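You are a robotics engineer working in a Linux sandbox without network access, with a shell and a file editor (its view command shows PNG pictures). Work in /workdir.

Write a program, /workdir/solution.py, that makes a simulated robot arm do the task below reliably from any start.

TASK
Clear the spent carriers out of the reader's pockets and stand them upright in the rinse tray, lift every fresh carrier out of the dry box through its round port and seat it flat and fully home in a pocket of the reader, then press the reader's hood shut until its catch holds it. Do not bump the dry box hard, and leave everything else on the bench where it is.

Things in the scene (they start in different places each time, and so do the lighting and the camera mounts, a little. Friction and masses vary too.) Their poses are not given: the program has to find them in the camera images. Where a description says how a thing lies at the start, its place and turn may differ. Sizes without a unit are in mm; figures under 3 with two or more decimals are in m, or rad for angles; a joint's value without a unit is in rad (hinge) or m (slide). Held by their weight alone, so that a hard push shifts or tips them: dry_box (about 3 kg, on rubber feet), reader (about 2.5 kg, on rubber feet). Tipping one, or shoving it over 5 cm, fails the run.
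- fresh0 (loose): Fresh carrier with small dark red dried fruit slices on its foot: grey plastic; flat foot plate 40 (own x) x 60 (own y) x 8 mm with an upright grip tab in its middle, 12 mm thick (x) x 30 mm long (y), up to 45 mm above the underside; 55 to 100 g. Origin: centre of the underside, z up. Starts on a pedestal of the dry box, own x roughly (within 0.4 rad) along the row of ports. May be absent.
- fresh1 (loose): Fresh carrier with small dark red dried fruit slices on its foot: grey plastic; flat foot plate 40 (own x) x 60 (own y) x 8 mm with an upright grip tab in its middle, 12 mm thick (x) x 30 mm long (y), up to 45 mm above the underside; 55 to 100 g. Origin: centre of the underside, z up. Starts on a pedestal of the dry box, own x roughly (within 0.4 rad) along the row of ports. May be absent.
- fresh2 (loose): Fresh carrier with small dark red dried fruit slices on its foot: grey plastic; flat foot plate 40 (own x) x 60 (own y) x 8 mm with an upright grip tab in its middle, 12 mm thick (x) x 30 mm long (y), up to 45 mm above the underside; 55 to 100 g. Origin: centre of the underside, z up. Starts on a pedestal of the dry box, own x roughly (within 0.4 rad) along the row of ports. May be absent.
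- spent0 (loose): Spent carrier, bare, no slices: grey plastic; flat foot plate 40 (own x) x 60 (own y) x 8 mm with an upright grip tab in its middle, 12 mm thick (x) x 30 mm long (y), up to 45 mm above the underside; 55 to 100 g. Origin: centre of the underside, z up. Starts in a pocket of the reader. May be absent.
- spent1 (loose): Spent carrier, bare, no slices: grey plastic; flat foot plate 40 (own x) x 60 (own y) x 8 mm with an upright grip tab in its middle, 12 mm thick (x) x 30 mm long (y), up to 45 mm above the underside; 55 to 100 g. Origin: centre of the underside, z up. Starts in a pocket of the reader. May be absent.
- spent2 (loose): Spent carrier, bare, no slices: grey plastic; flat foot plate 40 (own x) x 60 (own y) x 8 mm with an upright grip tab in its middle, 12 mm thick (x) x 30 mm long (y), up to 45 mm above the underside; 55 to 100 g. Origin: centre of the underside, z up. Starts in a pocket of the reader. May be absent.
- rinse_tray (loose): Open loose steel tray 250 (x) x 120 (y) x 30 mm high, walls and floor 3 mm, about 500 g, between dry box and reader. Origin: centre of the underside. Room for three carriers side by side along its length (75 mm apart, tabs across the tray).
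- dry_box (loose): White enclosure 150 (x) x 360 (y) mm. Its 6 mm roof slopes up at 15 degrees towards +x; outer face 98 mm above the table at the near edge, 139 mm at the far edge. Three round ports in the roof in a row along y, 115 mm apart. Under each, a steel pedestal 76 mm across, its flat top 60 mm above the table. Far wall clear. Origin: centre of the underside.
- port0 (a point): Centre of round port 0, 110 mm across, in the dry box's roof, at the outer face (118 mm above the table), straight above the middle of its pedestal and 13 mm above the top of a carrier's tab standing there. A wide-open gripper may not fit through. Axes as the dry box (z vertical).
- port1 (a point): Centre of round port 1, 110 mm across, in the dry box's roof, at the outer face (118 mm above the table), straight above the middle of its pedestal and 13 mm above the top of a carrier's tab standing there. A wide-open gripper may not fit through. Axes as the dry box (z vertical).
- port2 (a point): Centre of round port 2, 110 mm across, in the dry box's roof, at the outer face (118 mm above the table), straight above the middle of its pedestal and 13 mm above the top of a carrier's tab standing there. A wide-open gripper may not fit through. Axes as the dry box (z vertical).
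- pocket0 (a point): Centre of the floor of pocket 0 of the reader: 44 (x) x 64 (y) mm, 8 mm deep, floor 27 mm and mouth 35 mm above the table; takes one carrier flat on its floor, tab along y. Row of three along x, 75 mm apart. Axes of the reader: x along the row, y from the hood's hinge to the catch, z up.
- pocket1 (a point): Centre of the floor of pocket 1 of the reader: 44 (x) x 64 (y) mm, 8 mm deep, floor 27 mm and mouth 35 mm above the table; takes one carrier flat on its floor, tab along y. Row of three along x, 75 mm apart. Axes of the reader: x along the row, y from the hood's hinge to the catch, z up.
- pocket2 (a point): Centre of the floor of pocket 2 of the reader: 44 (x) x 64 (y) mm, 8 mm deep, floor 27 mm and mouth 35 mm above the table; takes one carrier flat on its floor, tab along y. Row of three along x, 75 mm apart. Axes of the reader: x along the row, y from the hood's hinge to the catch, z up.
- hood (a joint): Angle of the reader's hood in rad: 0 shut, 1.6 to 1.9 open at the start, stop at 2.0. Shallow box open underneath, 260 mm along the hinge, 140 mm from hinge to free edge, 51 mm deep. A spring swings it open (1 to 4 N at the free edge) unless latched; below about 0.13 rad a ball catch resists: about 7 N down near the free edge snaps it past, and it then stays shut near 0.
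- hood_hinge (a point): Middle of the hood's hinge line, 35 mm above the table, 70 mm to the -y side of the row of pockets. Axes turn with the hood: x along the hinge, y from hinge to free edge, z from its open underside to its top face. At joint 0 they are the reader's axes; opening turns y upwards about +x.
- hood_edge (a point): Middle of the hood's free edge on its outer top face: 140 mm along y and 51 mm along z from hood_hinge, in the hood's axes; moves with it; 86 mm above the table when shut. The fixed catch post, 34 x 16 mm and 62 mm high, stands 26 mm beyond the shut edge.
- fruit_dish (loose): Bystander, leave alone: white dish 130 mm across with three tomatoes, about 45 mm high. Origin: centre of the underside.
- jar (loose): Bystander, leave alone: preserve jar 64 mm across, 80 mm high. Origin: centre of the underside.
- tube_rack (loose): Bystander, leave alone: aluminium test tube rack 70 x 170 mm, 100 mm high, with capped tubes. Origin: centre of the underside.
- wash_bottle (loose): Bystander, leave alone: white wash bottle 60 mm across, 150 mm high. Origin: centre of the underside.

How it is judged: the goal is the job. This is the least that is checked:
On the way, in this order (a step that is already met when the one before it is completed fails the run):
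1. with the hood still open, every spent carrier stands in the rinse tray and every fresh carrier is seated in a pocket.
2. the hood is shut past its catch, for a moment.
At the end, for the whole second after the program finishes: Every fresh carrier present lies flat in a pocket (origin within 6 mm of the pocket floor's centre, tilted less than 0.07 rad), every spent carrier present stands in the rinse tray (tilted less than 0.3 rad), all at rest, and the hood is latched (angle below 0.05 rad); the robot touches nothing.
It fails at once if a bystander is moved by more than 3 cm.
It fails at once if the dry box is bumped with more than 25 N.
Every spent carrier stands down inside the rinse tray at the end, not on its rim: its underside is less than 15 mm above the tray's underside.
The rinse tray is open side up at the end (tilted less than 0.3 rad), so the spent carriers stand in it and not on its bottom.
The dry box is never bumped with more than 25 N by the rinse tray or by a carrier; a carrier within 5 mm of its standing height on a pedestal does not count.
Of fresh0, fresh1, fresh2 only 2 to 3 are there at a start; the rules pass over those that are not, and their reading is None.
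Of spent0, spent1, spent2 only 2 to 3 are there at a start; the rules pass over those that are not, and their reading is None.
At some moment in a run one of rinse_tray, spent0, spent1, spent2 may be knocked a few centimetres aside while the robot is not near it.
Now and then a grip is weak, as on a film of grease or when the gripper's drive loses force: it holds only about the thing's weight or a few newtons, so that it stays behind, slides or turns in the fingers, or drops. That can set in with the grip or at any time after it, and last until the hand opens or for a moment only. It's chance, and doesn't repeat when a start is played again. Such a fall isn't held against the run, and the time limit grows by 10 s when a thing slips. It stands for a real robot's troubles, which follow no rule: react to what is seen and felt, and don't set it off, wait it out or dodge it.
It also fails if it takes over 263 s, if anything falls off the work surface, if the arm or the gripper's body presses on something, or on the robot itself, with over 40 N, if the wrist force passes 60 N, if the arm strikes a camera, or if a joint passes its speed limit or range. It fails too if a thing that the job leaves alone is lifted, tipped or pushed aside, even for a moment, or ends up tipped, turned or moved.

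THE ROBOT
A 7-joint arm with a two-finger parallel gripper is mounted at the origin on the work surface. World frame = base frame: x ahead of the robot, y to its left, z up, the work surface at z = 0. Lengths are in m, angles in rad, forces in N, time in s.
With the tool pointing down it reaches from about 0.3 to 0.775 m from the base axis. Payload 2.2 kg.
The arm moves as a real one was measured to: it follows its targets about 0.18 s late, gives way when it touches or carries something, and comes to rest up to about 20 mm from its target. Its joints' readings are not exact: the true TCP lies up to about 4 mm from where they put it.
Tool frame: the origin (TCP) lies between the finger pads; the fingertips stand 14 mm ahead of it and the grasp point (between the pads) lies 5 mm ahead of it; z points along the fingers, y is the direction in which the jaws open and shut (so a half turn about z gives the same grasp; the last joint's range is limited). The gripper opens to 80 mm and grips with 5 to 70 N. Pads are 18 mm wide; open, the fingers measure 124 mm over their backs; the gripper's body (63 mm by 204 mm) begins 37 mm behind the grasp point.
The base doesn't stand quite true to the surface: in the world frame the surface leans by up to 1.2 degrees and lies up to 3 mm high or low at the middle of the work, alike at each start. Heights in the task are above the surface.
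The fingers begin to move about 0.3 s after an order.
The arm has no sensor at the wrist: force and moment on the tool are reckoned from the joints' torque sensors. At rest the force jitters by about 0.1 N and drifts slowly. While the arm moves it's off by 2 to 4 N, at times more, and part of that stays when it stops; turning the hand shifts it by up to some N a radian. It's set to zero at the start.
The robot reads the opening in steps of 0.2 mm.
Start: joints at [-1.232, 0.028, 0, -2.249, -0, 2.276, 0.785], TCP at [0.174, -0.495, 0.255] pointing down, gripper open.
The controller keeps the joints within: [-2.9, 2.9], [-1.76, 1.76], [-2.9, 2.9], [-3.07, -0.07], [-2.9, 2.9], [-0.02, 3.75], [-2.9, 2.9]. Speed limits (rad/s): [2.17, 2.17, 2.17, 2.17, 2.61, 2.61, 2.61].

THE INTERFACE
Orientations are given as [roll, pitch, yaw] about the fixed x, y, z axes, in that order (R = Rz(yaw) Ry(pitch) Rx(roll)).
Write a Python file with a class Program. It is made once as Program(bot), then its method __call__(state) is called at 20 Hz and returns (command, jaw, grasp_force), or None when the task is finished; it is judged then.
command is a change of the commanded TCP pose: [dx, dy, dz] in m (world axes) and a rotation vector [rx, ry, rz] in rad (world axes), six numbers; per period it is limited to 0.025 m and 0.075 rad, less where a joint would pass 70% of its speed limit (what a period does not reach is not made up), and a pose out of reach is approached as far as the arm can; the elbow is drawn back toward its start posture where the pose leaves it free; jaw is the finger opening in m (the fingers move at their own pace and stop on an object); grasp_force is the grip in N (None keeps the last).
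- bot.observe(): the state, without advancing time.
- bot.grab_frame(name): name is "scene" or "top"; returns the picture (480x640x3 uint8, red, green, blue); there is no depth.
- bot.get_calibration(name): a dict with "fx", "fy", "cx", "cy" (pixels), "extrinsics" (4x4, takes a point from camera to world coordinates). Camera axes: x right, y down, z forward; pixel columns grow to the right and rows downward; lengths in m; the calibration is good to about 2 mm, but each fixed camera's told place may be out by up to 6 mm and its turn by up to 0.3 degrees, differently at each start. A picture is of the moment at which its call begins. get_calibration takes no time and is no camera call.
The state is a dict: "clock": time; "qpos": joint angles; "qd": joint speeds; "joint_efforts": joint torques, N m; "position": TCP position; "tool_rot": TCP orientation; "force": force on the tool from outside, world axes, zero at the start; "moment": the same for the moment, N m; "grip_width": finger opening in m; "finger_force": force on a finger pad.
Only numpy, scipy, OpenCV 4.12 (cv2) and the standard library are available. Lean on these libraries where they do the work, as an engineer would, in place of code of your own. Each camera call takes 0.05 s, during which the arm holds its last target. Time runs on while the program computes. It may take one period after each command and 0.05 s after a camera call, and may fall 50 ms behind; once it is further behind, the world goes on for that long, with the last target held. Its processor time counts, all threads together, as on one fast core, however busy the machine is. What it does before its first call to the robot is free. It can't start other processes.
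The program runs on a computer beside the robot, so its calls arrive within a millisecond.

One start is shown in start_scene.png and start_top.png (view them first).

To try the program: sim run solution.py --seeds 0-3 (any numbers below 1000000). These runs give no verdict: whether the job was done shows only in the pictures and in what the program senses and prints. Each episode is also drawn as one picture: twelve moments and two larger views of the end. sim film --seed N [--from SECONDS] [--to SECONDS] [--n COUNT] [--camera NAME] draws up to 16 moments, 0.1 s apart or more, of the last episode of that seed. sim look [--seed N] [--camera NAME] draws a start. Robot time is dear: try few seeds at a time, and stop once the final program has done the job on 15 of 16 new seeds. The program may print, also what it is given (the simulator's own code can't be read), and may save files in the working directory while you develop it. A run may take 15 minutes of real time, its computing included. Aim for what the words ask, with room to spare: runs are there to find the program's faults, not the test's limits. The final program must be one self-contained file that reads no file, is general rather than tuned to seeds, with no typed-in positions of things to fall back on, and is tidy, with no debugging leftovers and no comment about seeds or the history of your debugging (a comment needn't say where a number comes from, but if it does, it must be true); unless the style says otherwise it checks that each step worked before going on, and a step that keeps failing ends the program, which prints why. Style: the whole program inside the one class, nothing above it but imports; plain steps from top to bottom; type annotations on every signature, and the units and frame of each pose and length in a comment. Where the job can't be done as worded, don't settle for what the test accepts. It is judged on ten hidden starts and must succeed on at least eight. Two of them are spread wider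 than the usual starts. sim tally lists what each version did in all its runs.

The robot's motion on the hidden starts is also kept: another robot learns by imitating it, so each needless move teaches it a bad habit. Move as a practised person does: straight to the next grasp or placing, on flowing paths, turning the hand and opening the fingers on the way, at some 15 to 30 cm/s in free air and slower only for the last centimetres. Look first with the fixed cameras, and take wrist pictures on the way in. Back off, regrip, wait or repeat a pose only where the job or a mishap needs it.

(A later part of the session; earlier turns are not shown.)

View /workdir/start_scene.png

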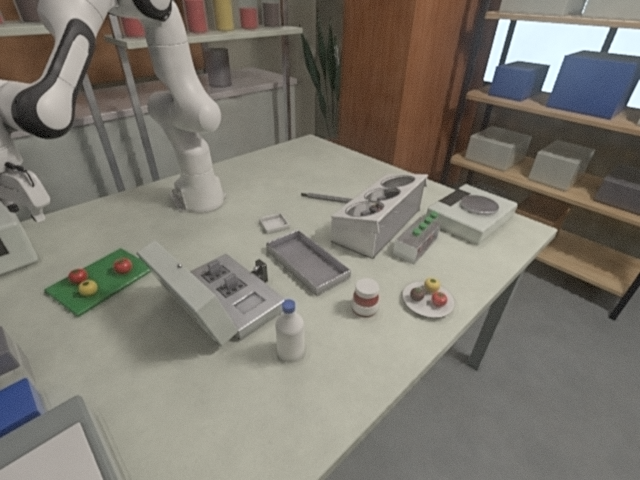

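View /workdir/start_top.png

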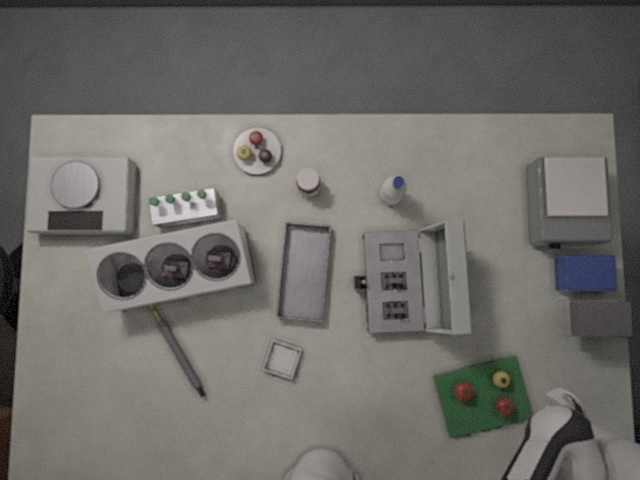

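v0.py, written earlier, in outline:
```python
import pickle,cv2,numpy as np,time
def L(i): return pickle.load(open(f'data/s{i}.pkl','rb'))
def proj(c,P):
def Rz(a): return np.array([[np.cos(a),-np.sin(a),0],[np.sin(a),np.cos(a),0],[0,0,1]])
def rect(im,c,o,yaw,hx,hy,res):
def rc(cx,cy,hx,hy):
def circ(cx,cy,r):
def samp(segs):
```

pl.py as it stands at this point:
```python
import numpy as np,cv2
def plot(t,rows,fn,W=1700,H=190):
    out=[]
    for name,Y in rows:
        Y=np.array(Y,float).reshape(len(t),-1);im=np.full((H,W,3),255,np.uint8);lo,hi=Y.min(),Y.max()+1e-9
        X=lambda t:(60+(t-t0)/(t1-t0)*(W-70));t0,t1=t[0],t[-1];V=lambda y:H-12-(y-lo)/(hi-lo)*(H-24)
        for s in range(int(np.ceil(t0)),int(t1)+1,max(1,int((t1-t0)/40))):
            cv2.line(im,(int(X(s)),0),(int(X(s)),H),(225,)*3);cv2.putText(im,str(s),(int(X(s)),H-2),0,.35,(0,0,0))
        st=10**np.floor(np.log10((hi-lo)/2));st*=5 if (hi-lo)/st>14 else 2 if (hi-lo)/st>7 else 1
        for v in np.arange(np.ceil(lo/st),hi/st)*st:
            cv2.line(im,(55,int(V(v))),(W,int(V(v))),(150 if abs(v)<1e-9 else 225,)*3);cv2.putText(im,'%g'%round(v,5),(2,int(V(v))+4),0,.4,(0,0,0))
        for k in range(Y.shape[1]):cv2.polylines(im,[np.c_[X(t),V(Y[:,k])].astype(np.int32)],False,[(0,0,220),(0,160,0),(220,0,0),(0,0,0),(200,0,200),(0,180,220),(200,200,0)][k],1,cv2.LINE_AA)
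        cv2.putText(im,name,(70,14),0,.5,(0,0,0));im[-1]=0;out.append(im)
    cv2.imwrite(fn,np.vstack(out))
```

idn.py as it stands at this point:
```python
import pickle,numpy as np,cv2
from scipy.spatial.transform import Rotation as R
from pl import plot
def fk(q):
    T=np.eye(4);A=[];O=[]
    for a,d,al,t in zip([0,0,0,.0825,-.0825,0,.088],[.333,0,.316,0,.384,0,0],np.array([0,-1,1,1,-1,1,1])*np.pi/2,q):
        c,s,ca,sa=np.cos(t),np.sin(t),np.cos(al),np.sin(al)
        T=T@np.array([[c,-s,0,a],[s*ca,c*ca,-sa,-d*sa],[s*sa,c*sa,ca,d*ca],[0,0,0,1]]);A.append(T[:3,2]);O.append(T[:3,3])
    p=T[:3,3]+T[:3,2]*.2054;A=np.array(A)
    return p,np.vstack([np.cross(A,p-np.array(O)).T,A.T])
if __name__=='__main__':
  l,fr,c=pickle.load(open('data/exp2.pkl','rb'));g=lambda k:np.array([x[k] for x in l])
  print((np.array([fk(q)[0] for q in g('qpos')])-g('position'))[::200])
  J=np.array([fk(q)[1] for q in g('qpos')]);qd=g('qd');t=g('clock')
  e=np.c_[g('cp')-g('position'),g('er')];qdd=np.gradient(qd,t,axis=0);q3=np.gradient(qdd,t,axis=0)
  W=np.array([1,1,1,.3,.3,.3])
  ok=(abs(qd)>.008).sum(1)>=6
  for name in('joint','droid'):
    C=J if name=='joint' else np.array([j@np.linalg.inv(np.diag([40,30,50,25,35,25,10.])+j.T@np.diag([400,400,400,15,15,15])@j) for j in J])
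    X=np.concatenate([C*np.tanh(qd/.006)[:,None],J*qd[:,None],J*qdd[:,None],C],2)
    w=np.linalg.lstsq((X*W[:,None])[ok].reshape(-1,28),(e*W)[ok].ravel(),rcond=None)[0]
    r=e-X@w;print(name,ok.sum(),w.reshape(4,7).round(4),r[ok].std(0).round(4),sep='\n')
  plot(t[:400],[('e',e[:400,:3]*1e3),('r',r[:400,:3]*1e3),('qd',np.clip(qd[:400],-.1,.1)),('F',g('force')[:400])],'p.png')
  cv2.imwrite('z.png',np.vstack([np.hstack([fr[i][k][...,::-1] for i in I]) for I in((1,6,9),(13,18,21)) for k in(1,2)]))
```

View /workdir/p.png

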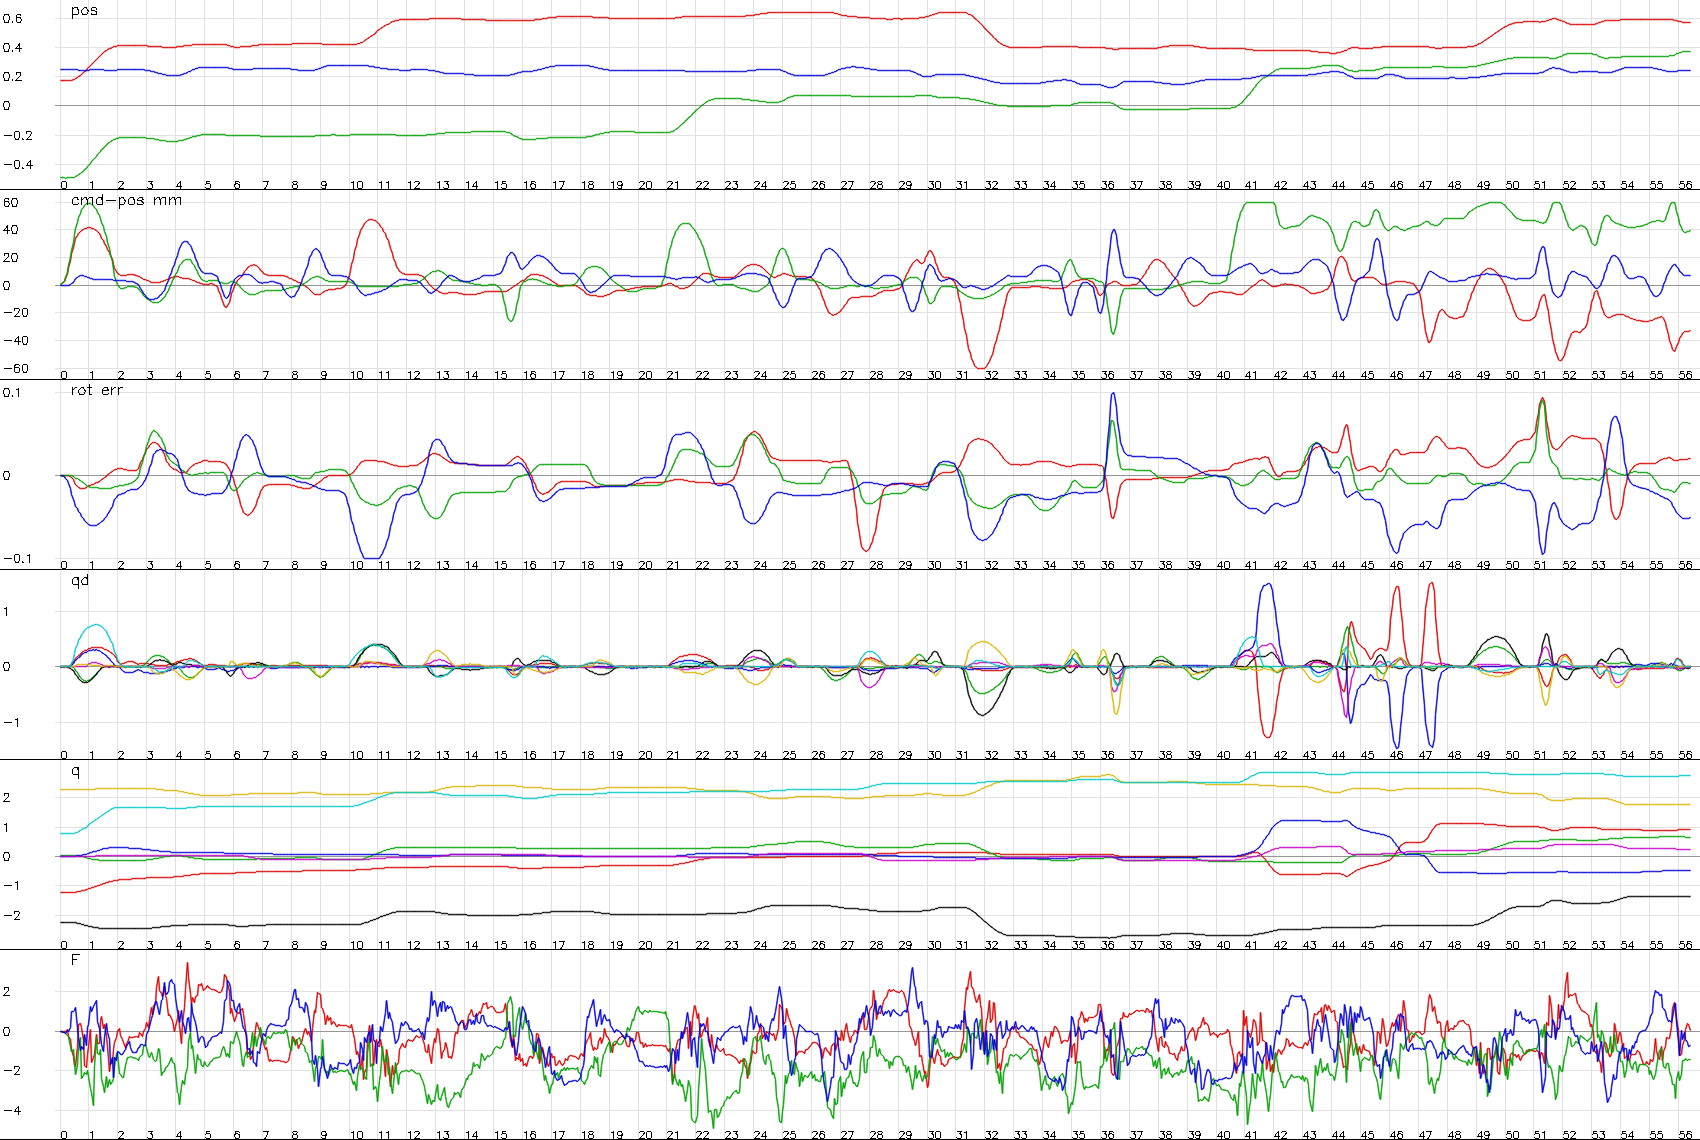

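```bash
cd /workdir; sed -i 's/ok=(abs(qd)>.008).sum(1)>=6/ok=((abs(qd)>.008).sum(1)>=5)\&(t<40)/' idn.py; python3 idn.py | tail -16
cat > cap.py <<'E'
import pickle,numpy as np,cv2
from scipy.spatial.transform import Rotation as R
from v0 import proj
out=[]
for f,I in(('exp1',(1,3,9,10,11)),('exp2',(2,6,9,13,18))):
  l,fr,c=pickle.load(open(f'data/{f}.pkl','rb'))
  for k,n in((1,'top'),(2,'scene')):
    row=[]
    for i in I:
        st=fr[i][0];M=(R.from_euler('xyz',st['tool_rot'])*R.from_euler('z',np.pi/4-st['qpos'][6])).as_matrix()
        X,Y=np.meshgrid(*[np.linspace(-.06,.06,301)]*2)
        uv=proj(c[n],np.stack([X,Y,0*X-.285],-1)@M.T+st['position']).astype(np.float32)
        im=cv2.remap(fr[i][k],uv[...,0],uv[...,1],cv2.INTER_CUBIC)[...,::-1].copy();cv2.circle(im,(150,150),85,(0,255,0));cv2.circle(im,(150,150),2,(0,255,0));row.append(im)
    out.append(np.hstack(row))
cv2.imwrite('z.png',np.vstack(out))
E
python3 cap.py
```

View /workdir/z.png

```text
 [ 1.29427899e-07  5.76083066e-06  1.99916973e-04]
 [ 2.54668320e-05 -6.64269931e-06  1.98260725e-04]]
joint
324
[[ 0.0018  0.0019  0.0024  0.0042  0.0166  0.0068  0.0181]
 [ 0.1953  0.2897  0.2122  0.2806  0.1958  0.2887  0.2111]
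 [ 0.0224  0.0277  0.0225  0.026   0.0184  0.0185  0.0192]
 [-0.0007 -0.011   0.0019 -0.0005  0.0048 -0.0057 -0.0003]]
[0.0044 0.0024 0.0038 0.0066 0.0084 0.0082]
droid
324
[[ 0.3447  1.3176  0.8756  1.2362  0.9957  0.3543  0.462 ]
 [ 0.1976  0.2224  0.2004  0.2366  0.2047  0.2487  0.2121]
 [ 0.0225  0.0286  0.0228  0.0255  0.0183  0.0195  0.0186]
 [-0.0062 -1.4385  0.4258  0.8868  0.3396  0.0695  0.0362]]
[0.0029 0.0019 0.0032 0.0055 0.0058 0.0081]
```

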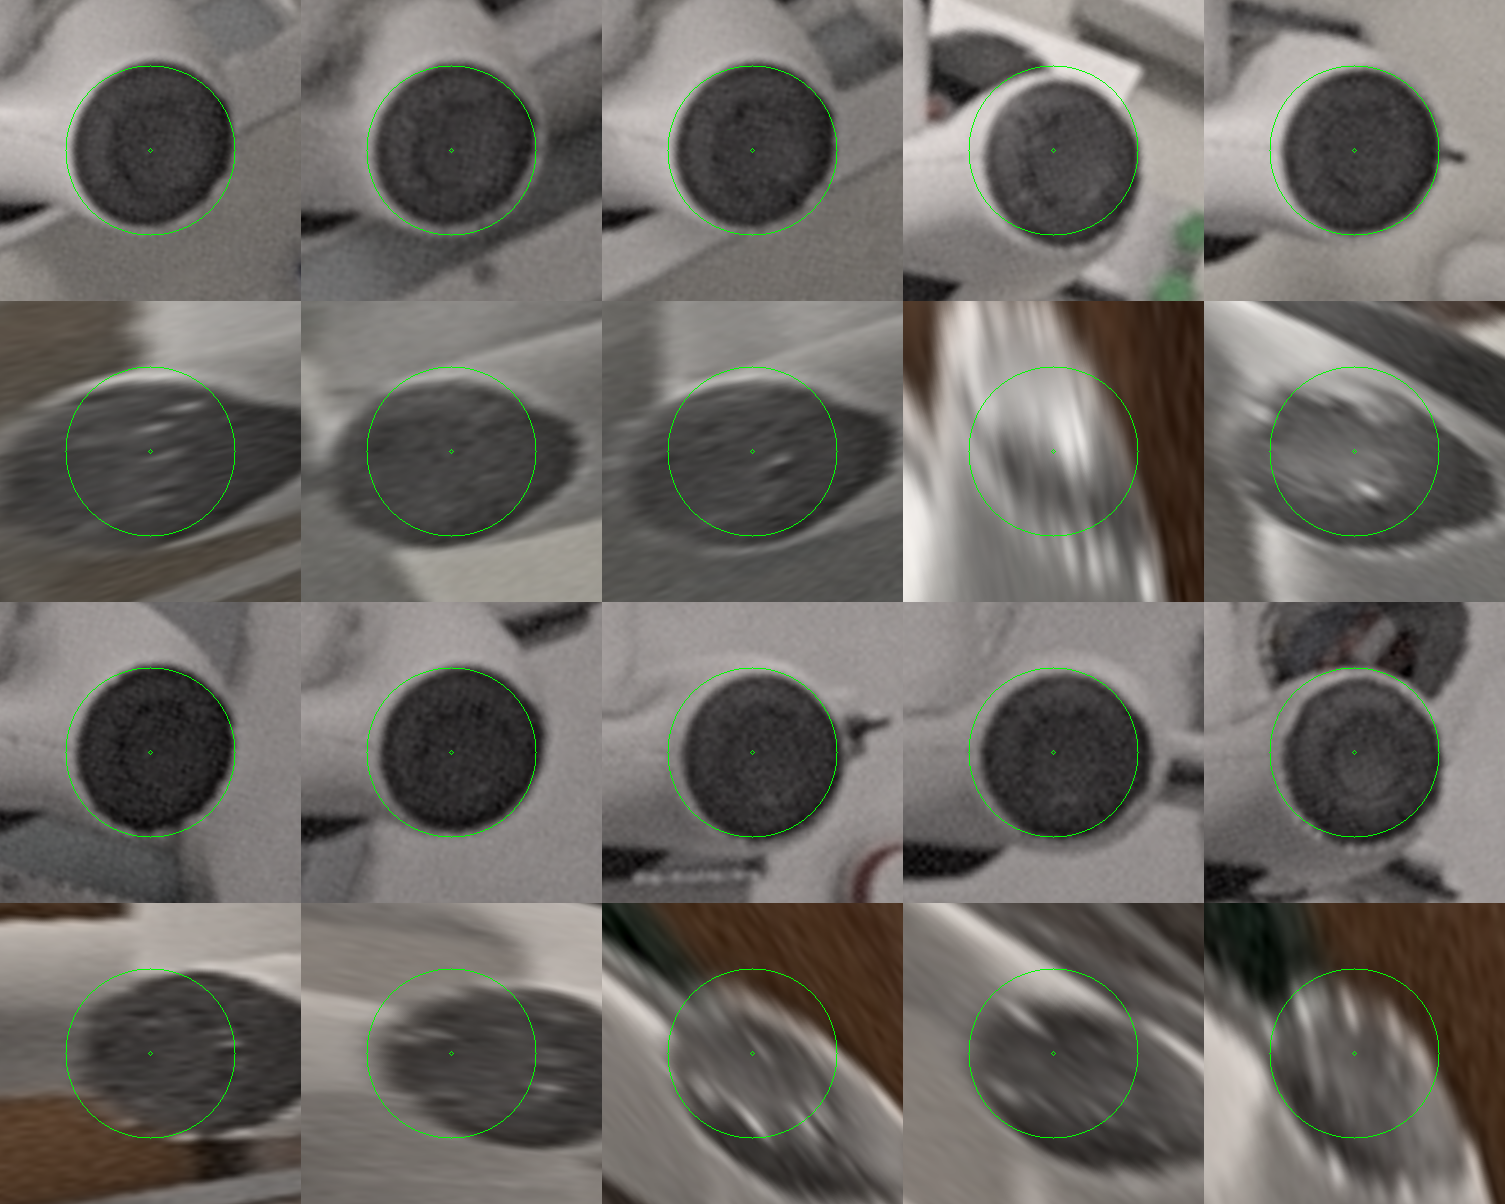

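```bash
cd /workdir; cat > idn2.py <<'E'
from idn import *
from scipy.optimize import least_squares
np.set_printoptions(suppress=True,linewidth=150)
l,fr,c=pickle.load(open('data/exp2.pkl','rb'));g=lambda k:np.array([x[k] for x in l])
J=np.array([fk(q)[1] for q in g('qpos')]);qd=g('qd');t=g('clock')
e=np.c_[g('cp')-g('position'),g('er')];qdd=np.gradient(qd,t,axis=0)
ok=t<40;J,qd,qdd,e=J[ok],qd[ok],qdd[ok],e[ok]
# joint-space error with elbow-neutral inverse
Ji=np.linalg.pinv(J);eq=np.einsum('nij,nj->ni',Ji,e);v=np.einsum('nij,nj->ni',J,qd);a=np.einsum('nij,nj->ni',J,qdd)
for kx in(200,400,550,750,1000):
  tau=eq*[40,30,50,25,35,25,10.]+np.einsum('nji,nj->ni',J,e*([kx]*3+[15]*3))
  print(kx)
  for j in range(7):
    m=abs(qd[:,j])>.012
    X=np.c_[np.sign(qd[:,j]),np.ones(len(e)),J[:,2,j]*(j in(1,3)),qd[:,j],(J[:,:3,j]*v[:,:3]).sum(1),(J[:,3:,j]*v[:,3:]).sum(1),qdd[:,j],(J[:,:3,j]*a[:,:3]).sum(1),(J[:,3:,j]*a[:,3:]).sum(1)]
    w=np.linalg.lstsq(X[m],tau[m,j],rcond=1e-6)[0];print(j,m.sum(),w.round(2),'%.3f'%((tau[m,j]-X[m]@w).std()/w[0]))
E
python3 idn2.py
```

```text
200
0 440 [ 0.15 -0.12 -0.    3.19 49.78  3.41  0.73  5.41  0.17] 1.888
1 407 [ 0.96 -0.55  0.48  6.94 28.27  3.23  1.43  4.18 -0.24] 0.366
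2 378 [ 0.09  0.16 -0.    7.05 46.01  2.67  0.25  5.7  -0.04] 5.338
3 439 [ 0.72  1.02 -1.32 10.95 17.68  6.35  0.91  3.27  0.07] 0.519
4 287 [ 0.85  0.25 -0.    6.   44.32  4.19  0.5   1.92  0.3 ] 0.170
5 444 [ 0.65 -0.09 -0.    4.75 36.55  3.46  0.42  2.64  0.21] 0.322
6 303 [ 0.5   0.    0.    2.01 -0.    3.59  0.17  0.    0.27] 0.159
400
0 440 [ 0.24 -0.03 -0.    1.4  95.69  2.61  0.79  9.79  0.13] 1.878
1 407 [ 1.19 -0.33  1.89  6.22 71.22  2.4   1.62  8.88 -0.49] 0.451
2 378 [ 0.18  0.28 -0.    7.07 87.44  2.32  0.03 10.74 -0.13] 3.570
3 439 [ 1.    1.27 -0.94 12.97 51.89  7.35  0.85  8.24 -0.35] 0.584
4 287 [ 0.88  0.27 -0.    5.92 87.    4.28  0.46  7.48  0.31] 0.192
5 444 [  0.61   0.    -0.     6.18 104.71   0.93   0.5    9.59  -0.07] 0.409
6 303 [ 0.5   0.    0.    2.01 -0.    3.59  0.17  0.    0.27] 0.159
550
0 440 [  0.31   0.04  -0.     0.06 130.12   2.01   0.84  13.08   0.11] 1.957
1 407 [  1.35  -0.16   2.94   5.68 103.43   1.77   1.77  12.4   -0.69] 0.515
2 378 [  0.24   0.36  -0.     7.09 118.51   2.06  -0.14  14.51  -0.21] 3.166
3 439 [ 1.21  1.46 -0.64 14.49 77.54  8.1   0.8  11.97 -0.66] 0.621
4 287 [  0.9    0.28  -0.     5.86 119.     4.34   0.43  11.64   0.31] 0.212
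5 444 [  0.58   0.08  -0.     7.25 155.82  -0.97   0.56  14.8   -0.29] 0.563
6 303 [ 0.5   0.    0.    2.01 -0.    3.59  0.17  0.    0.27] 0.159
750
0 440 [  0.41   0.13  -0.    -1.73 176.03   1.2    0.9   17.46   0.07] 2.049
1 407 [  1.58   0.06   4.35   4.95 146.37   0.94   1.96  17.09  -0.94] 0.587
2 378 [  0.32   0.47  -0.     7.11 159.93   1.71  -0.36  19.54  -0.31] 2.926
3 439 [  1.5    1.72  -0.25  16.51 111.75   9.09   0.74  16.95  -1.08] 0.656
4 287 [  0.93   0.3   -0.     5.79 161.68   4.42   0.39  17.19   0.32] 0.243
5 444 [  0.53   0.17  -0.     8.68 223.98  -3.51   0.64  21.75  -0.57] 0.844
6 303 [ 0.5   0.    0.    2.01 -0.    3.59  0.17  0.    0.27] 0.159
1000
0 440 [  0.52   0.25  -0.    -3.97 233.42   0.2    0.97  22.94   0.02] 2.131
1 407 [  1.85   0.34   6.11   4.05 200.06  -0.11   2.21  22.96  -1.26] 0.657
2 378 [  0.43   0.61  -0.     7.14 211.72   1.28  -0.64  25.83  -0.43] 2.793
3 439 [  1.85   2.04   0.23  19.03 154.51  10.34   0.67  23.16  -1.6 ] 0.686
4 287 [  0.96   0.33  -0.     5.69 215.02   4.52   0.35  24.13   0.33] 0.284
5 444 [  0.48   0.3   -0.    10.47 309.17  -6.67   0.74  30.43  -0.93] 1.299
6 303 [0.5  0.   0.   2.01 0.   3.59 0.17 0.   0.27] 0.159
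```

```bash
cd /workdir; cat > exp3.py <<'E'
import numpy as np, pickle
from scipy.spatial.transform import Rotation as R
def jac(q):
    T=np.eye(4);A=[];O=[]
    for a,d,al,t in zip([0,0,0,.0825,-.0825,0,.088],[.333,0,.316,0,.384,0,0],np.array([0,-1,1,1,-1,1,1])*np.pi/2,q):
        c,s,ca,sa=np.cos(t),np.sin(t),np.cos(al),np.sin(al)
        T=T@np.array([[c,-s,0,a],[s*ca,c*ca,-sa,-d*sa],[s*sa,c*sa,ca,d*ca],[0,0,0,1]]);A.append(T[:3,2]);O.append(T[:3,3])
    p=T[:3,3]+T[:3,2]*.2054;A=np.array(A)
    return np.vstack([np.cross(A,p-np.array(O)).T,A.T])
class Program:
    def __init__(s,bot):
        s.bot=bot;s.g=s.run();s.log=[];s.fr=[]
    def __call__(s,st):
        s.st=st;s.p=st['position'];s.R=R.from_euler('xyz',st['tool_rot'])
        r=next(s.g,None)
        if r is None: pickle.dump((s.log,s.fr,{n:s.bot.get_calibration(n) for n in('top','scene')}),open('data/exp3.pkl','wb'))
        return r
    def step(s,x):
        p,r=x[:3],R.from_euler('xyz',[np.pi,0,x[3]]);s.x=x
        s.h.append((p,r));dp,dr=s.h[-5]
        e=np.r_[dp-s.p,(dr*s.R.inv()).as_rotvec()]
        v=np.r_[p-s.h[-2][0],(r*s.h[-2][1].inv()).as_rotvec()]*20
        kp,ki,kf,lam=s.par
        J=jac(s.st['qpos']);C=J@np.linalg.inv(np.diag([40,30,50,25,35,25,10.])+J.T@np.diag([400,400,400,15,15,15])@J)
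        qd=np.linalg.pinv(J)@(v+lam*e)
        s.ff+=.6*(kf*C@(np.array([.35,1.1,.5,1.,.85,.45,.45])*np.tanh(qd/.012))-s.ff)
        s.I+=ki*.05*e
        o=s.I+kp*e+s.ff
        cp,cr=p+o[:3],R.from_rotvec(o[3:])*r
        c=np.r_[cp-s.cp,(cr*s.cr.inv()).as_rotvec()];s.cp,s.cr=cp,cr
        s.log.append(dict(s.st,e=e,o=o,c=c))
        yield c,.04,40
    def path(s,W):
        X=[s.x];T=[0]
        for x,v in W:
            d=x-X[-1];T.append(T[-1]+max(np.linalg.norm(d[:3])/v,abs(d[3])/1.1));X.append(x)
        t=np.arange(-8,T[-1]*20+10)/20;w=np.hanning(11)[1:-1];w/=w.sum()
        for x in np.array([np.convolve(np.interp(t,T,c),w,'valid') for c in np.array(X).T]).T[1:]:yield from s.step(x)
    def run(s):
        s.cp,s.cr=s.p,s.R;s.x=np.r_[s.p,s.st['tool_rot'][2]];s.h=[(s.p,s.R)]*5;s.I=np.zeros(6);s.ff=np.zeros(6);s.par=(0,1,0,0)
        Z=np.array([0,0,1,0])
        yield from s.path([(np.array([.5,0,.22,1.5]),.25)])
        for s.par in[(0,2,0,0),(1,4,0,0),(0,2,1,0),(.7,3,1,0),(.5,2.5,1,3),(1.2,4,.8,0)]:
            E=[]
            for x in np.array([[.45,-.2,.19,1.3],[.62,0,.16,1.9],[.45,.3,.19,1.7]]):
                yield from s.path([(s.x+.07*Z,.15),(x+.08*Z,.27),(x+.025*Z,.14),(x,.035)])
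                for k in range(10):yield from s.step(x)
                E+=[l['e'] for l in s.log[-22:]]
                s.fr.append((s.bot.observe(),s.bot.grab_frame('top'),None))
            print(s.par,(1e3*np.sqrt(np.mean(np.square(E),0))).round(1),(1e3*abs(np.array(E)).max(0)).round(1))
E
sim run exp3.py --seeds 3; python3 - <<'E'
import pickle,numpy as np
from pl import plot
l,fr,c=pickle.load(open('data/exp3.pkl','rb'));g=lambda k:np.array([x[k] for x in l])
plot(g('clock'),[('pos',g('position')),('e',np.clip(1e3*g('e')[:,:3],-8,8)),('rot err',np.clip(g('e')[:,3:],-.03,.03)),('o',g('o')[:,:3]*1e3),('F',g('force'))],'p.png',H=240)
E
```

View /workdir/p.png

```text
seed 3: ran (74.63 s, 0.07 s of it while the program computed)
  peaks (forces smoothed over 0.04 s; joint_speed as a share of its limit): {'wrist_N': 6.99, 'joint_speed': 0.52}
  printed:
    (0, 2, 0, 0) [ 3.8  1.2  2.8  4.1  5.1 10.8] [10.5  2.8  5.8 10.5 17.9 20.7]
    (1, 4, 0, 0) [ 3.6  9.7  4.   3.4  5.2 18.5] [ 9.  20.6  9.1  9.7 11.4 34.2]
    (0, 2, 1, 0) [1.9 0.8 2.6 2.3 3.7 5.7] [ 6.   2.4  7.5  3.3  9.7 15.5]
    (0.7, 3, 1, 0) [1.3 1.9 2.8 1.7 3.7 3.3] [ 2.5  4.7 10.   3.1 12.   6.6]
    (0.5, 2.5, 1, 3) [1.3 2.2 2.6 1.2 3.4 3.9] [ 2.7  5.9  8.9  2.8 10.6  9.3]
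    (1.2, 4, 0.8, 0) [ 8.3 24.5  4.2  5.6  6.3 27.4] [15.4 47.7 10.  12.9 16.4 47.2]
seed 3 drawn, picture: /workdir/pics/film_24_3.png
1 run
```

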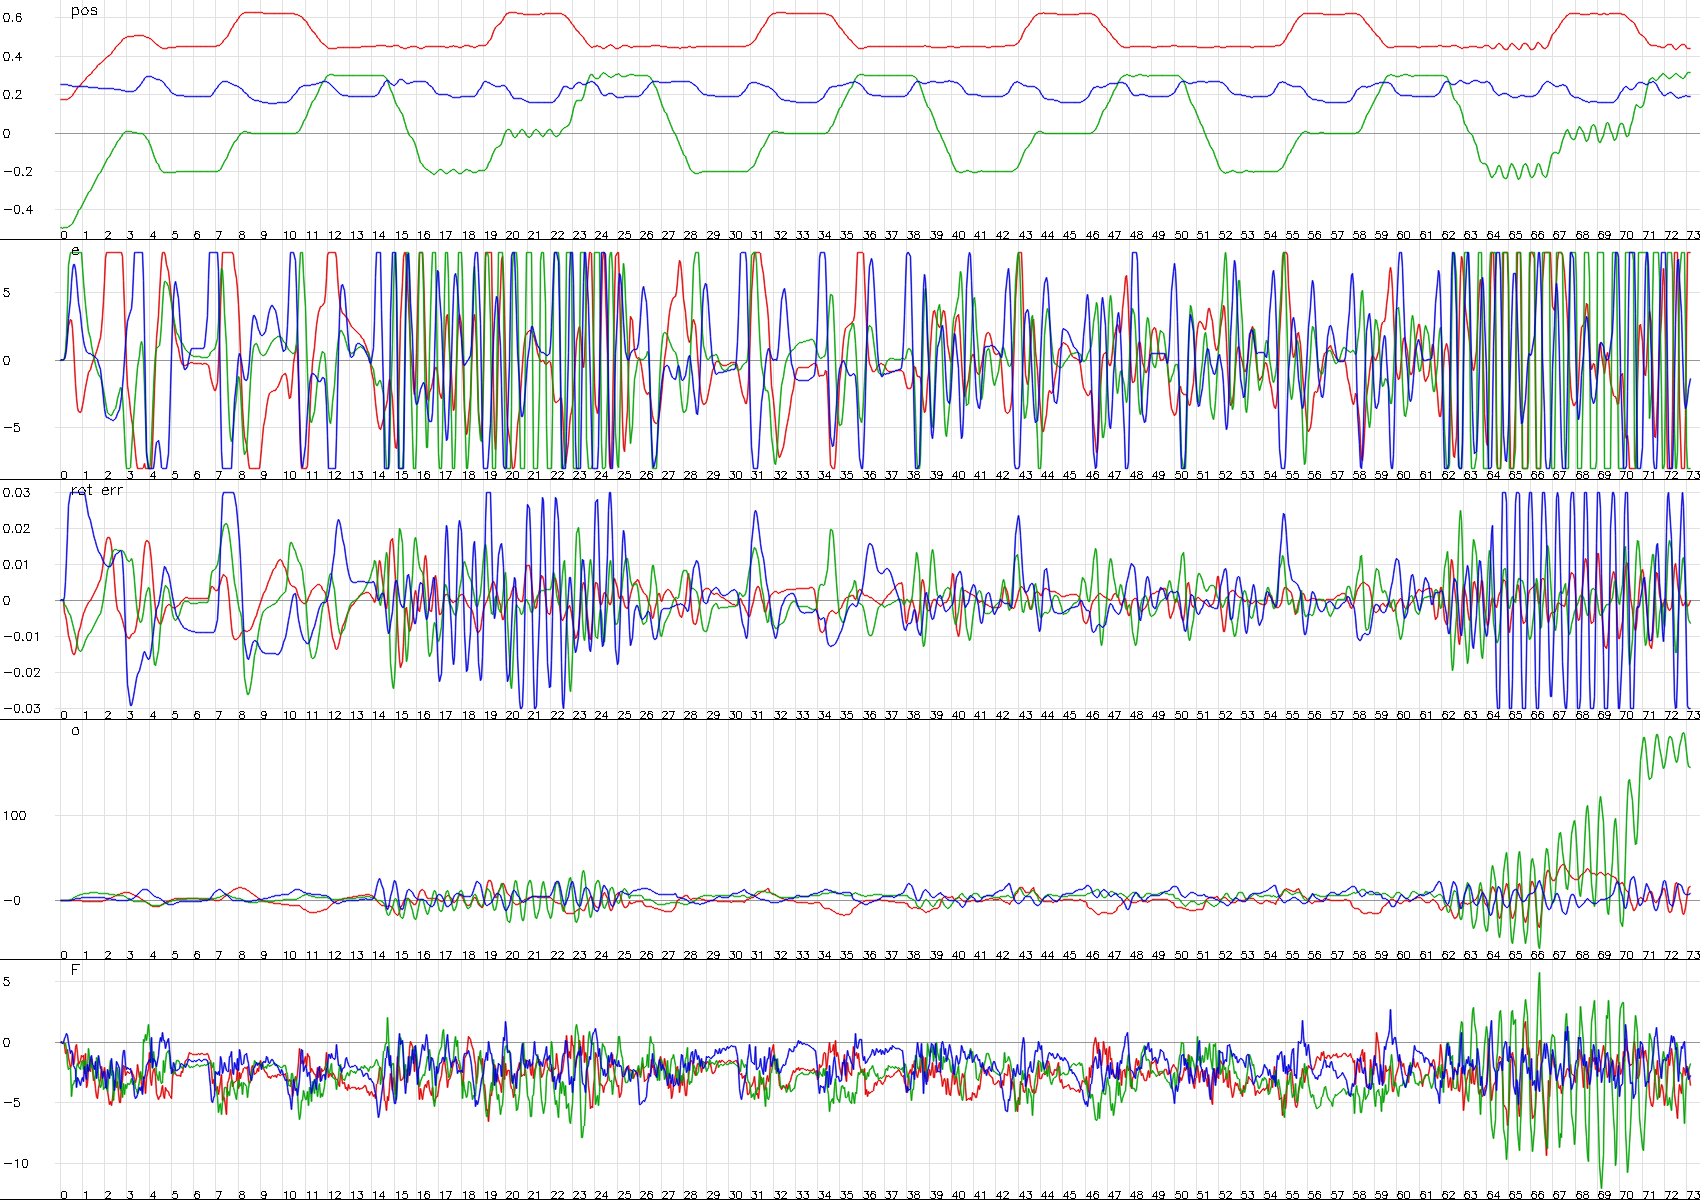

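```bash
cd /workdir; cat > idn3.py <<'E'
from idn import *
np.set_printoptions(suppress=True,linewidth=150)
from scipy.signal import lfilter
def data(f,tmax,kx,sh,kr=15,ks=1):
    l,fr,c=pickle.load(open(f'data/{f}.pkl','rb'));g=lambda k:np.array([x[k] for x in l])
    t=g('clock');p=g('position');r=R.from_euler('xyz',g('tool_rot'));q=g('qpos')
    if f=='exp3':
        cp=p[0]+np.cumsum(g('c')[:,:3],0);cr=[r[0]]
        for c in g('c'):cr.append(R.from_rotvec(c[3:])*cr[-1])
        cr=R.concatenate(cr[1:])
    else: cp=g('cp');cr=R.from_rotvec(g('er'))*r
    n=len(t)-4;o=np.c_[cp[:n]-p[4:],(cr[:n]*r[4:].inv()).as_rotvec()]
    J=np.array([fk(x)[1] for x in q[:n]]);Jf=np.array([fk(x)[1] for x in q[4:]])
    v=np.c_[p[4:]-p[3:-1],(r[4:]*r[3:-1].inv()).as_rotvec()]*20
    qd=np.einsum('nij,nj->ni',np.linalg.pinv(J),v);qdd=np.diff(qd,axis=0,prepend=qd[:1])*20
    C=np.array([j@np.linalg.inv(ks*np.diag([40,30,50,25,35,25,10.])+j.T@np.diag([kx]*3+[kr]*3)@j) for j in J])
    S=lfilter([sh],[1,sh-1],np.tanh(qd/.012),axis=0)
    X=np.concatenate([C*S[:,None],J*qd[:,None],J*qdd[:,None],C],2)
    ok=(t[:n]<tmax)&(t[4:]-t[:n]<.21)&(np.linalg.norm(v[:,:3],axis=1)>.01)
    if f=='exp3':ok&=(t[:n]<14)|(t[:n]>26)
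    return X[ok],o[ok],np.linalg.norm(v[ok,:3],axis=1)
W=np.array([1,1,1,.3,.3,.3])
for kx,sh in[(400,.6),(400,.35),(400,.25),(750,.35),(200,.35)]:
    D=[data('exp3',62,kx,sh),data('exp2',40,kx,sh)]
    for X,o,v in D+[[np.concatenate(x) for x in zip(*D)]]:
        w=np.linalg.lstsq(np.vstack([(X*W[:,None]).reshape(-1,28),np.eye(28)*.002]),np.r_[(o*W).ravel(),np.zeros(28)],rcond=None)[0]
        r=o-X@w;print(kx,sh,(1e3*r.std(0)).round(1),(1e3*r[v<.05].std(0)).round(1))
        if (kx,sh)==(400,.35):print(w.reshape(4,7).round(3))
E
python3 idn3.py
```

```text
400 0.6 [2.7 2.8 1.6 6.  6.3 8.8] [2.3 2.6 1.5 4.5 4.1 9.3]
400 0.6 [2.3 1.6 1.9 6.4 5.7 8.4] [ 1.8  1.4  1.7  6.1  5.8 10.5]
400 0.6 [2.5 3.2 1.7 7.4 6.5 9.4] [ 1.9  3.   1.6  6.9  5.  11. ]
400 0.35 [2.8 2.8 1.6 6.1 6.5 8.4] [2.4 2.6 1.6 4.7 4.3 9.4]
[[-1.169  1.154  0.263  0.889  0.804  0.393  0.417]
 [ 0.003  0.048  0.069  0.053  0.045  0.067  0.043]
 [ 0.006  0.008 -0.002  0.003  0.004  0.003  0.   ]
 [ 1.088 -1.251  1.431  0.832 -0.142 -0.171  0.027]]
400 0.35 [2.4 1.6 1.8 6.4 5.6 8.2] [ 1.9  1.5  1.7  6.1  5.6 10.2]
[[-0.098  1.334  0.729  1.052  1.071  0.532  0.517]
 [ 0.025  0.046  0.017  0.053  0.021  0.051  0.023]
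 [ 0.006  0.009  0.002  0.005  0.     0.003  0.003]
 [-0.568 -1.316  0.781  1.089  0.259  0.051  0.032]]
400 0.35 [2.7 3.3 1.7 7.4 6.6 9.2] [ 2.   3.1  1.7  6.8  4.9 10.9]
[[-0.659  1.282  0.383  0.979  0.982  0.438  0.451]
 [ 0.029  0.045  0.031  0.051  0.019  0.059  0.041]
 [ 0.005  0.009 -0.     0.004  0.003  0.003  0.001]
 [ 0.125 -1.275  1.446  0.946  0.01  -0.088  0.035]]
400 0.25 [3.  2.8 1.7 6.4 6.8 8.2] [2.5 2.6 1.8 4.9 4.6 9.3]
400 0.25 [2.5 1.6 1.9 6.4 5.6 8.2] [ 2.   1.5  1.7  6.1  5.5 10. ]
400 0.25 [2.8 3.3 1.8 7.6 6.9 9.1] [ 2.2  3.1  1.8  6.8  5.  10.7]
750 0.35 [2.8 2.8 1.7 6.4 6.7 8.5] [2.5 2.6 1.8 5.1 4.1 9.4]
750 0.35 [2.5 1.7 2.1 6.8 6.8 8.3] [ 2.2  1.6  1.9  6.3  6.7 10.3]
750 0.35 [2.7 3.3 1.9 7.7 7.3 9.1] [ 2.3  3.1  1.8  7.1  5.5 10.9]
200 0.35 [2.9 2.8 1.7 6.  7.1 8.5] [2.4 2.6 1.6 4.3 5.2 9.3]
200 0.35 [2.5 1.5 1.9 6.1 5.8 8.3] [ 1.9  1.4  1.6  6.   5.7 10.2]
200 0.35 [2.8 3.3 1.8 7.2 7.  9.4] [ 2.1  3.   1.7  6.6  5.4 10.9]
```

```bash
cd /workdir; cat > v1.py <<'E'
from v0 import *
from scipy.optimize import minimize
np.set_printoptions(suppress=True,linewidth=160)
def loop(C,step=.004,closed=True):
    C=np.array(C,float);P=[]
    for a,b in list(zip(C,np.roll(C,-1,0)))[:len(C)-(not closed)]:
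        l=np.linalg.norm(b-a);n=max(1,int(l/step))
        P+=[np.r_[a+t*(b-a),(b-a)/l] for t in (np.arange(n)+.5)/n]
    return np.array(P)
def rect3(cx,cy,z,hx,hy): return loop([[cx+i*hx,cy+j*hy,z] for i,j in((-1,-1),(1,-1),(1,1),(-1,1))])
def grad(im,s=.8):
    g=cv2.GaussianBlur(np.log(im.mean(2)+10).astype(np.float32),(0,0),s)
    return np.dstack([cv2.Scharr(g,-1,1,0),cv2.Scharr(g,-1,0,1)])/32
def sc(G,c,m,x):
    Rm=Rz(x[3]);P=m[:,:3]@Rm.T+x[:3];uv=proj(c,P);t=proj(c,P+1e-3*m[:,3:]@Rm.T)-uv;t/=np.linalg.norm(t,axis=1)[:,None]
    g=cv2.remap(G,uv[None].astype(np.float32),None,cv2.INTER_CUBIC)[0]
    a=g[:,0]*t[:,1]-g[:,1]*t[:,0]
    return np.log1p((a/.02)**2).mean()
a=np.linspace(0,2*np.pi,60,endpoint=False);c15,s15=np.cos(.2618),np.sin(.2618)
MM={'box':np.vstack([loop(np.c_[.055*np.cos(a)*c15,y+.055*np.sin(a),.118+.055*np.cos(a)*s15]) for y in(-.115,0,.115)]+[loop([[-.075,-.18,.098],[.075,-.18,.1385],[.075,.18,.1385],[-.075,.18,.098]])]),
'reader':np.vstack([rect3(x,0,.035,.022,.032) for x in(-.075,0,.075)]+[rect3(0,0,.035,.128,.07)]),
'tray':rect3(0,0,.03,.125,.06)}
if __name__=='__main__':
  C=pickle.load(open('coarse.pkl','rb'));res={};avg={k:[] for k in MM}
  for i in range(20):
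    d=L(i);im={n:np.mean(d[n],0).astype(np.float32) for n in('top','scene')};G={n:grad(im[n]) for n in im}
    for k,m in MM.items():
        if k=='tray' and i in(16,19):continue
        _,p,y=C[i,k];x0=np.r_[p[:2],y]
        r=minimize(lambda x:-sc(G['top'],d['top_cal'],m,np.r_[x[:2],0,x[2]]),x0,method='Nelder-Mead',options=dict(initial_simplex=x0+np.r_[np.zeros((1,3)),np.diag([.002,.002,.02])],xatol=1e-4))
        x=np.r_[r.x[:2],0,r.x[2]];ray=d['top_cal']['extrinsics'][:3,3]-x[:3]-[0,0,p[2]];ray/=ray[2]
        best=max((sc(G['scene'],d['scene_cal'],m,x+np.r_[ray*z+u*d['scene_cal']['extrinsics'][:3,0],0]),z,u) for z in np.arange(-.024,.024,.001) for u in np.arange(-.016,.016,.001))
        res[i,k]=np.r_[x,best];print(i,k,res[i,k][[0,1,3,5,6]].round(3),end=' ')
        avg[k].append(rect(im['top'],d['top_cal'],x[:3]+[0,0,p[2]],x[3]+(np.pi/2 if k=='box' else 0),.2,.12,.0005)[0])
    print()
  pickle.dump(res,open('fine.pkl','wb'))
  for k in MM:
    A=np.array([v for (i,kk),v in res.items() if kk==k]);print(k,A.mean(0).round(4),A.std(0).round(4))
  A=np.array([v for (i,k),v in res.items() if k!='tray']);print(np.linalg.lstsq(np.c_[np.ones(len(A)),A[:,0]-.5,A[:,1]],A[:,5],rcond=None)[0])
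  o=[np.mean(avg[k],0)[...,::-1]*1.3 for k in MM];o.append(o[0]*0)
  cv2.imwrite('z.png',np.vstack([np.hstack(o[:2]),np.hstack(o[2:])]).clip(0,255).astype(np.uint8))
E
python3 v1.py
```

View /workdir/z.png

```text
0 box [ 0.584  0.257 -0.007  0.009 -0.008] 0 reader [ 0.442 -0.289 -0.121  0.005 -0.006] 0 tray [ 0.654 -0.127 -0.392 -0.009  0.015] 
1 box [ 0.466  0.272  0.225 -0.013 -0.005] 1 reader [ 0.45  -0.294 -0.436 -0.017 -0.006] 1 tray [ 0.468 -0.089 -0.024 -0.001 -0.002] 
2 box [ 0.418  0.389 -0.021  0.004  0.003] 2 reader [ 0.434 -0.287 -0.688  0.    -0.002] 2 tray [ 0.603  0.003  0.142 -0.02  -0.006] 
3 box [ 0.472  0.349  0.514 -0.001  0.001] 3 reader [ 0.451 -0.344 -0.197 -0.004  0.005] 3 tray [ 0.573 -0.147  0.177 -0.015  0.015] 
4 box [ 0.497  0.288 -0.213  0.002 -0.005] 4 reader [ 0.544 -0.269  0.007 -0.002 -0.001] 4 tray [ 0.513 -0.042  0.689 -0.002  0.001] 
5 box [ 0.524  0.24  -0.27  -0.003 -0.003] 5 reader [ 0.466 -0.357 -0.134 -0.008 -0.003] 5 tray [ 0.562 -0.112  0.803 -0.015  0.01 ] 
6 box [ 0.393  0.327  0.411 -0.004  0.003] 6 reader [ 0.478 -0.373 -0.081 -0.003  0.004] 6 tray [ 0.621 -0.059 -0.064 -0.007  0.006] 
7 box [0.431 0.391 0.252 0.001 0.008] 7 reader [ 0.52  -0.287  0.026  0.001  0.002] 7 tray [ 0.554 -0.064  0.091 -0.013  0.015] 
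8 box [ 0.468  0.315  0.4   -0.01   0.004] 8 reader [ 0.47  -0.374 -0.249 -0.01   0.005] 8 tray [ 0.525 -0.061  0.734 -0.008 -0.014] 
9 box [ 0.627  0.231  0.166  0.008 -0.008] 9 reader [ 0.54  -0.324 -0.098  0.003 -0.004] 9 tray [ 0.525 -0.133  0.029  0.011  0.013] 
10 box [ 0.436  0.32   0.315 -0.001  0.003] 10 reader [ 0.444 -0.302 -0.063 -0.004  0.005] 10 tray [ 0.522  0.03   0.292 -0.007 -0.001] 
11 box [ 0.451  0.242  0.031 -0.009 -0.004] 11 reader [ 0.487 -0.215  0.078 -0.008 -0.002] 11 tray [ 0.634  0.012  0.509 -0.009  0.003] 
12 box [ 0.411  0.419 -0.14  -0.012  0.001] 12 reader [ 0.547 -0.198 -0.016 -0.01   0.   ] 12 tray [ 0.611  0.087  0.366 -0.024 -0.011] 
13 box [ 0.516  0.345  0.282 -0.001 -0.001] 13 reader [ 0.501 -0.26  -0.304  0.    -0.004] 13 tray [ 0.502  0.026  0.067 -0.017 -0.016] 
14 box [ 0.494  0.338  0.429 -0.005 -0.003] 14 reader [ 0.409 -0.307  0.152 -0.005 -0.002] 14 tray [ 0.543 -0.023  0.21  -0.018  0.003] 
15 box [ 0.46   0.321 -0.046 -0.006  0.001] 15 reader [ 0.444 -0.256  0.116 -0.007 -0.001] 15 tray [ 0.547  0.012  0.201 -0.02  -0.003] 
16 box [0.465 0.328 0.175 0.    0.013] 16 reader [ 0.422 -0.387  0.059 -0.007  0.015] 
17 box [ 0.401  0.288  0.15  -0.012  0.   ] 17 reader [ 0.469 -0.374 -0.475 -0.016 -0.002] 17 tray [ 0.438 -0.114 -0.725 -0.012  0.004] 
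18 box [ 0.436  0.196 -0.035 -0.009  0.002] 18 reader [ 0.519 -0.309 -0.039 -0.008  0.   ] 18 tray [ 0.637 -0.032  1.146 -0.016  0.005] 
19 box [ 0.496  0.31  -0.11   0.005  0.001] 19 reader [ 0.507 -0.357  0.019  0.001 -0.009] 
box [ 0.4723  0.3082  0.      0.1254  3.1826 -0.0028  0.0002] [0.0574 0.0561 0.     0.2227 0.3888 0.0065 0.005 ]
reader [ 0.4774 -0.3082  0.     -0.1222  3.0469 -0.0049 -0.0003] [0.0407 0.0522 0.     0.2103 0.6022 0.0057 0.0051]
tray [ 0.5573 -0.0463  0.      0.2362  3.147  -0.0112  0.0021] [0.0586 0.0643 0.     0.4268 0.4986 0.0081 0.0094]
[-0.00253402  0.05432651  0.00408634]
```

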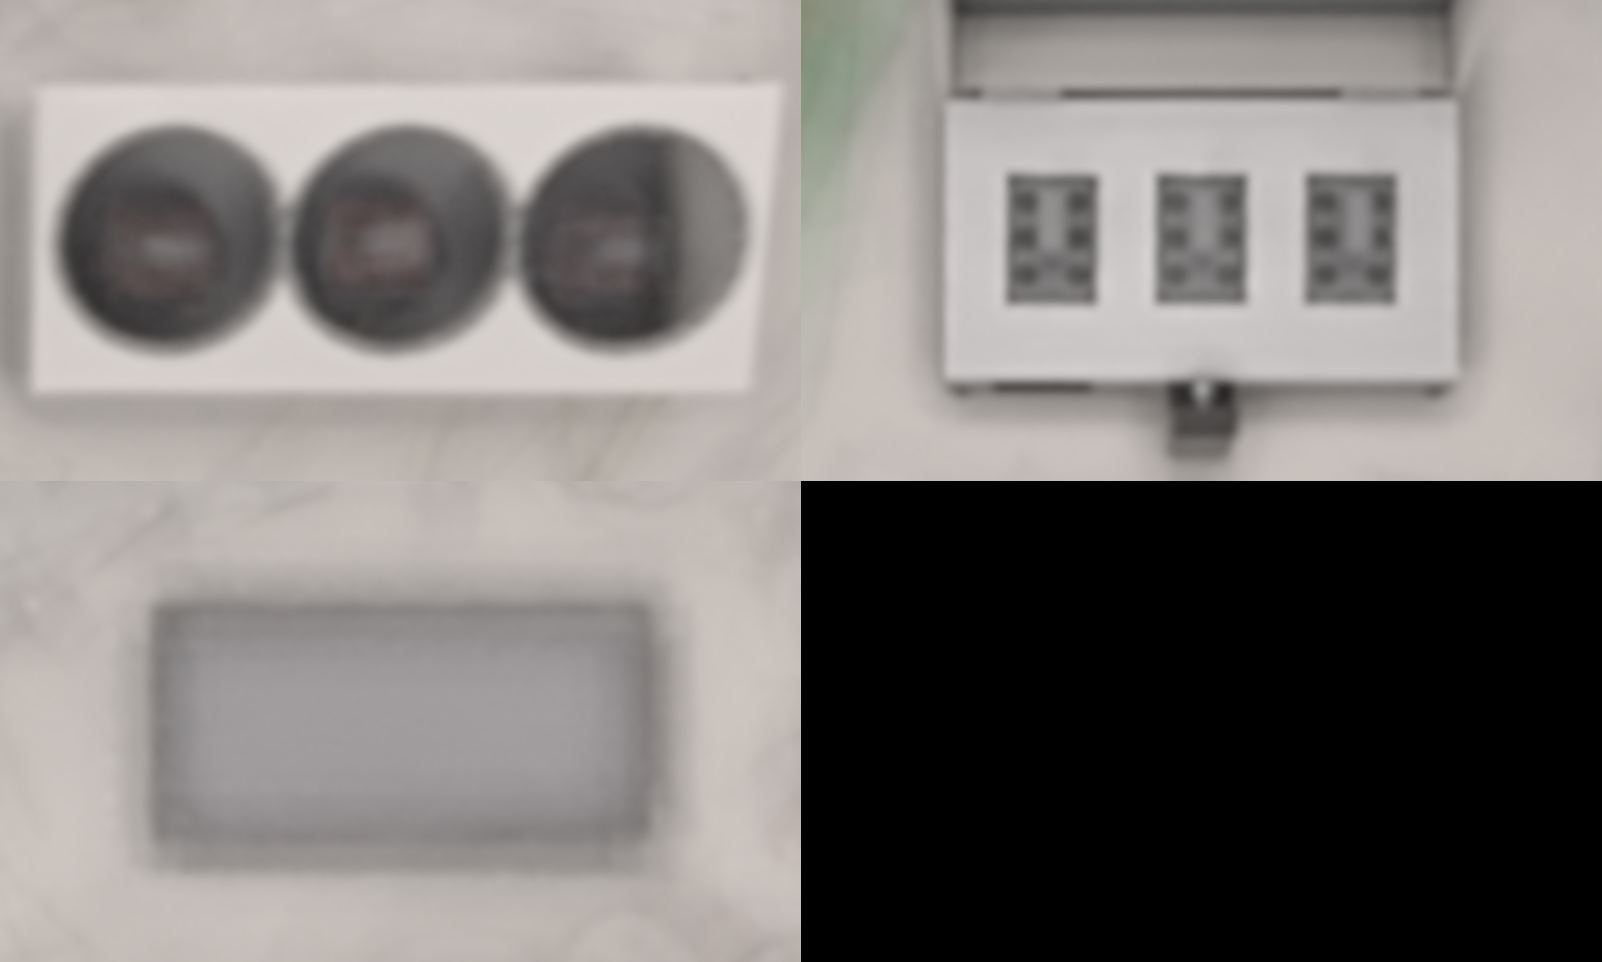

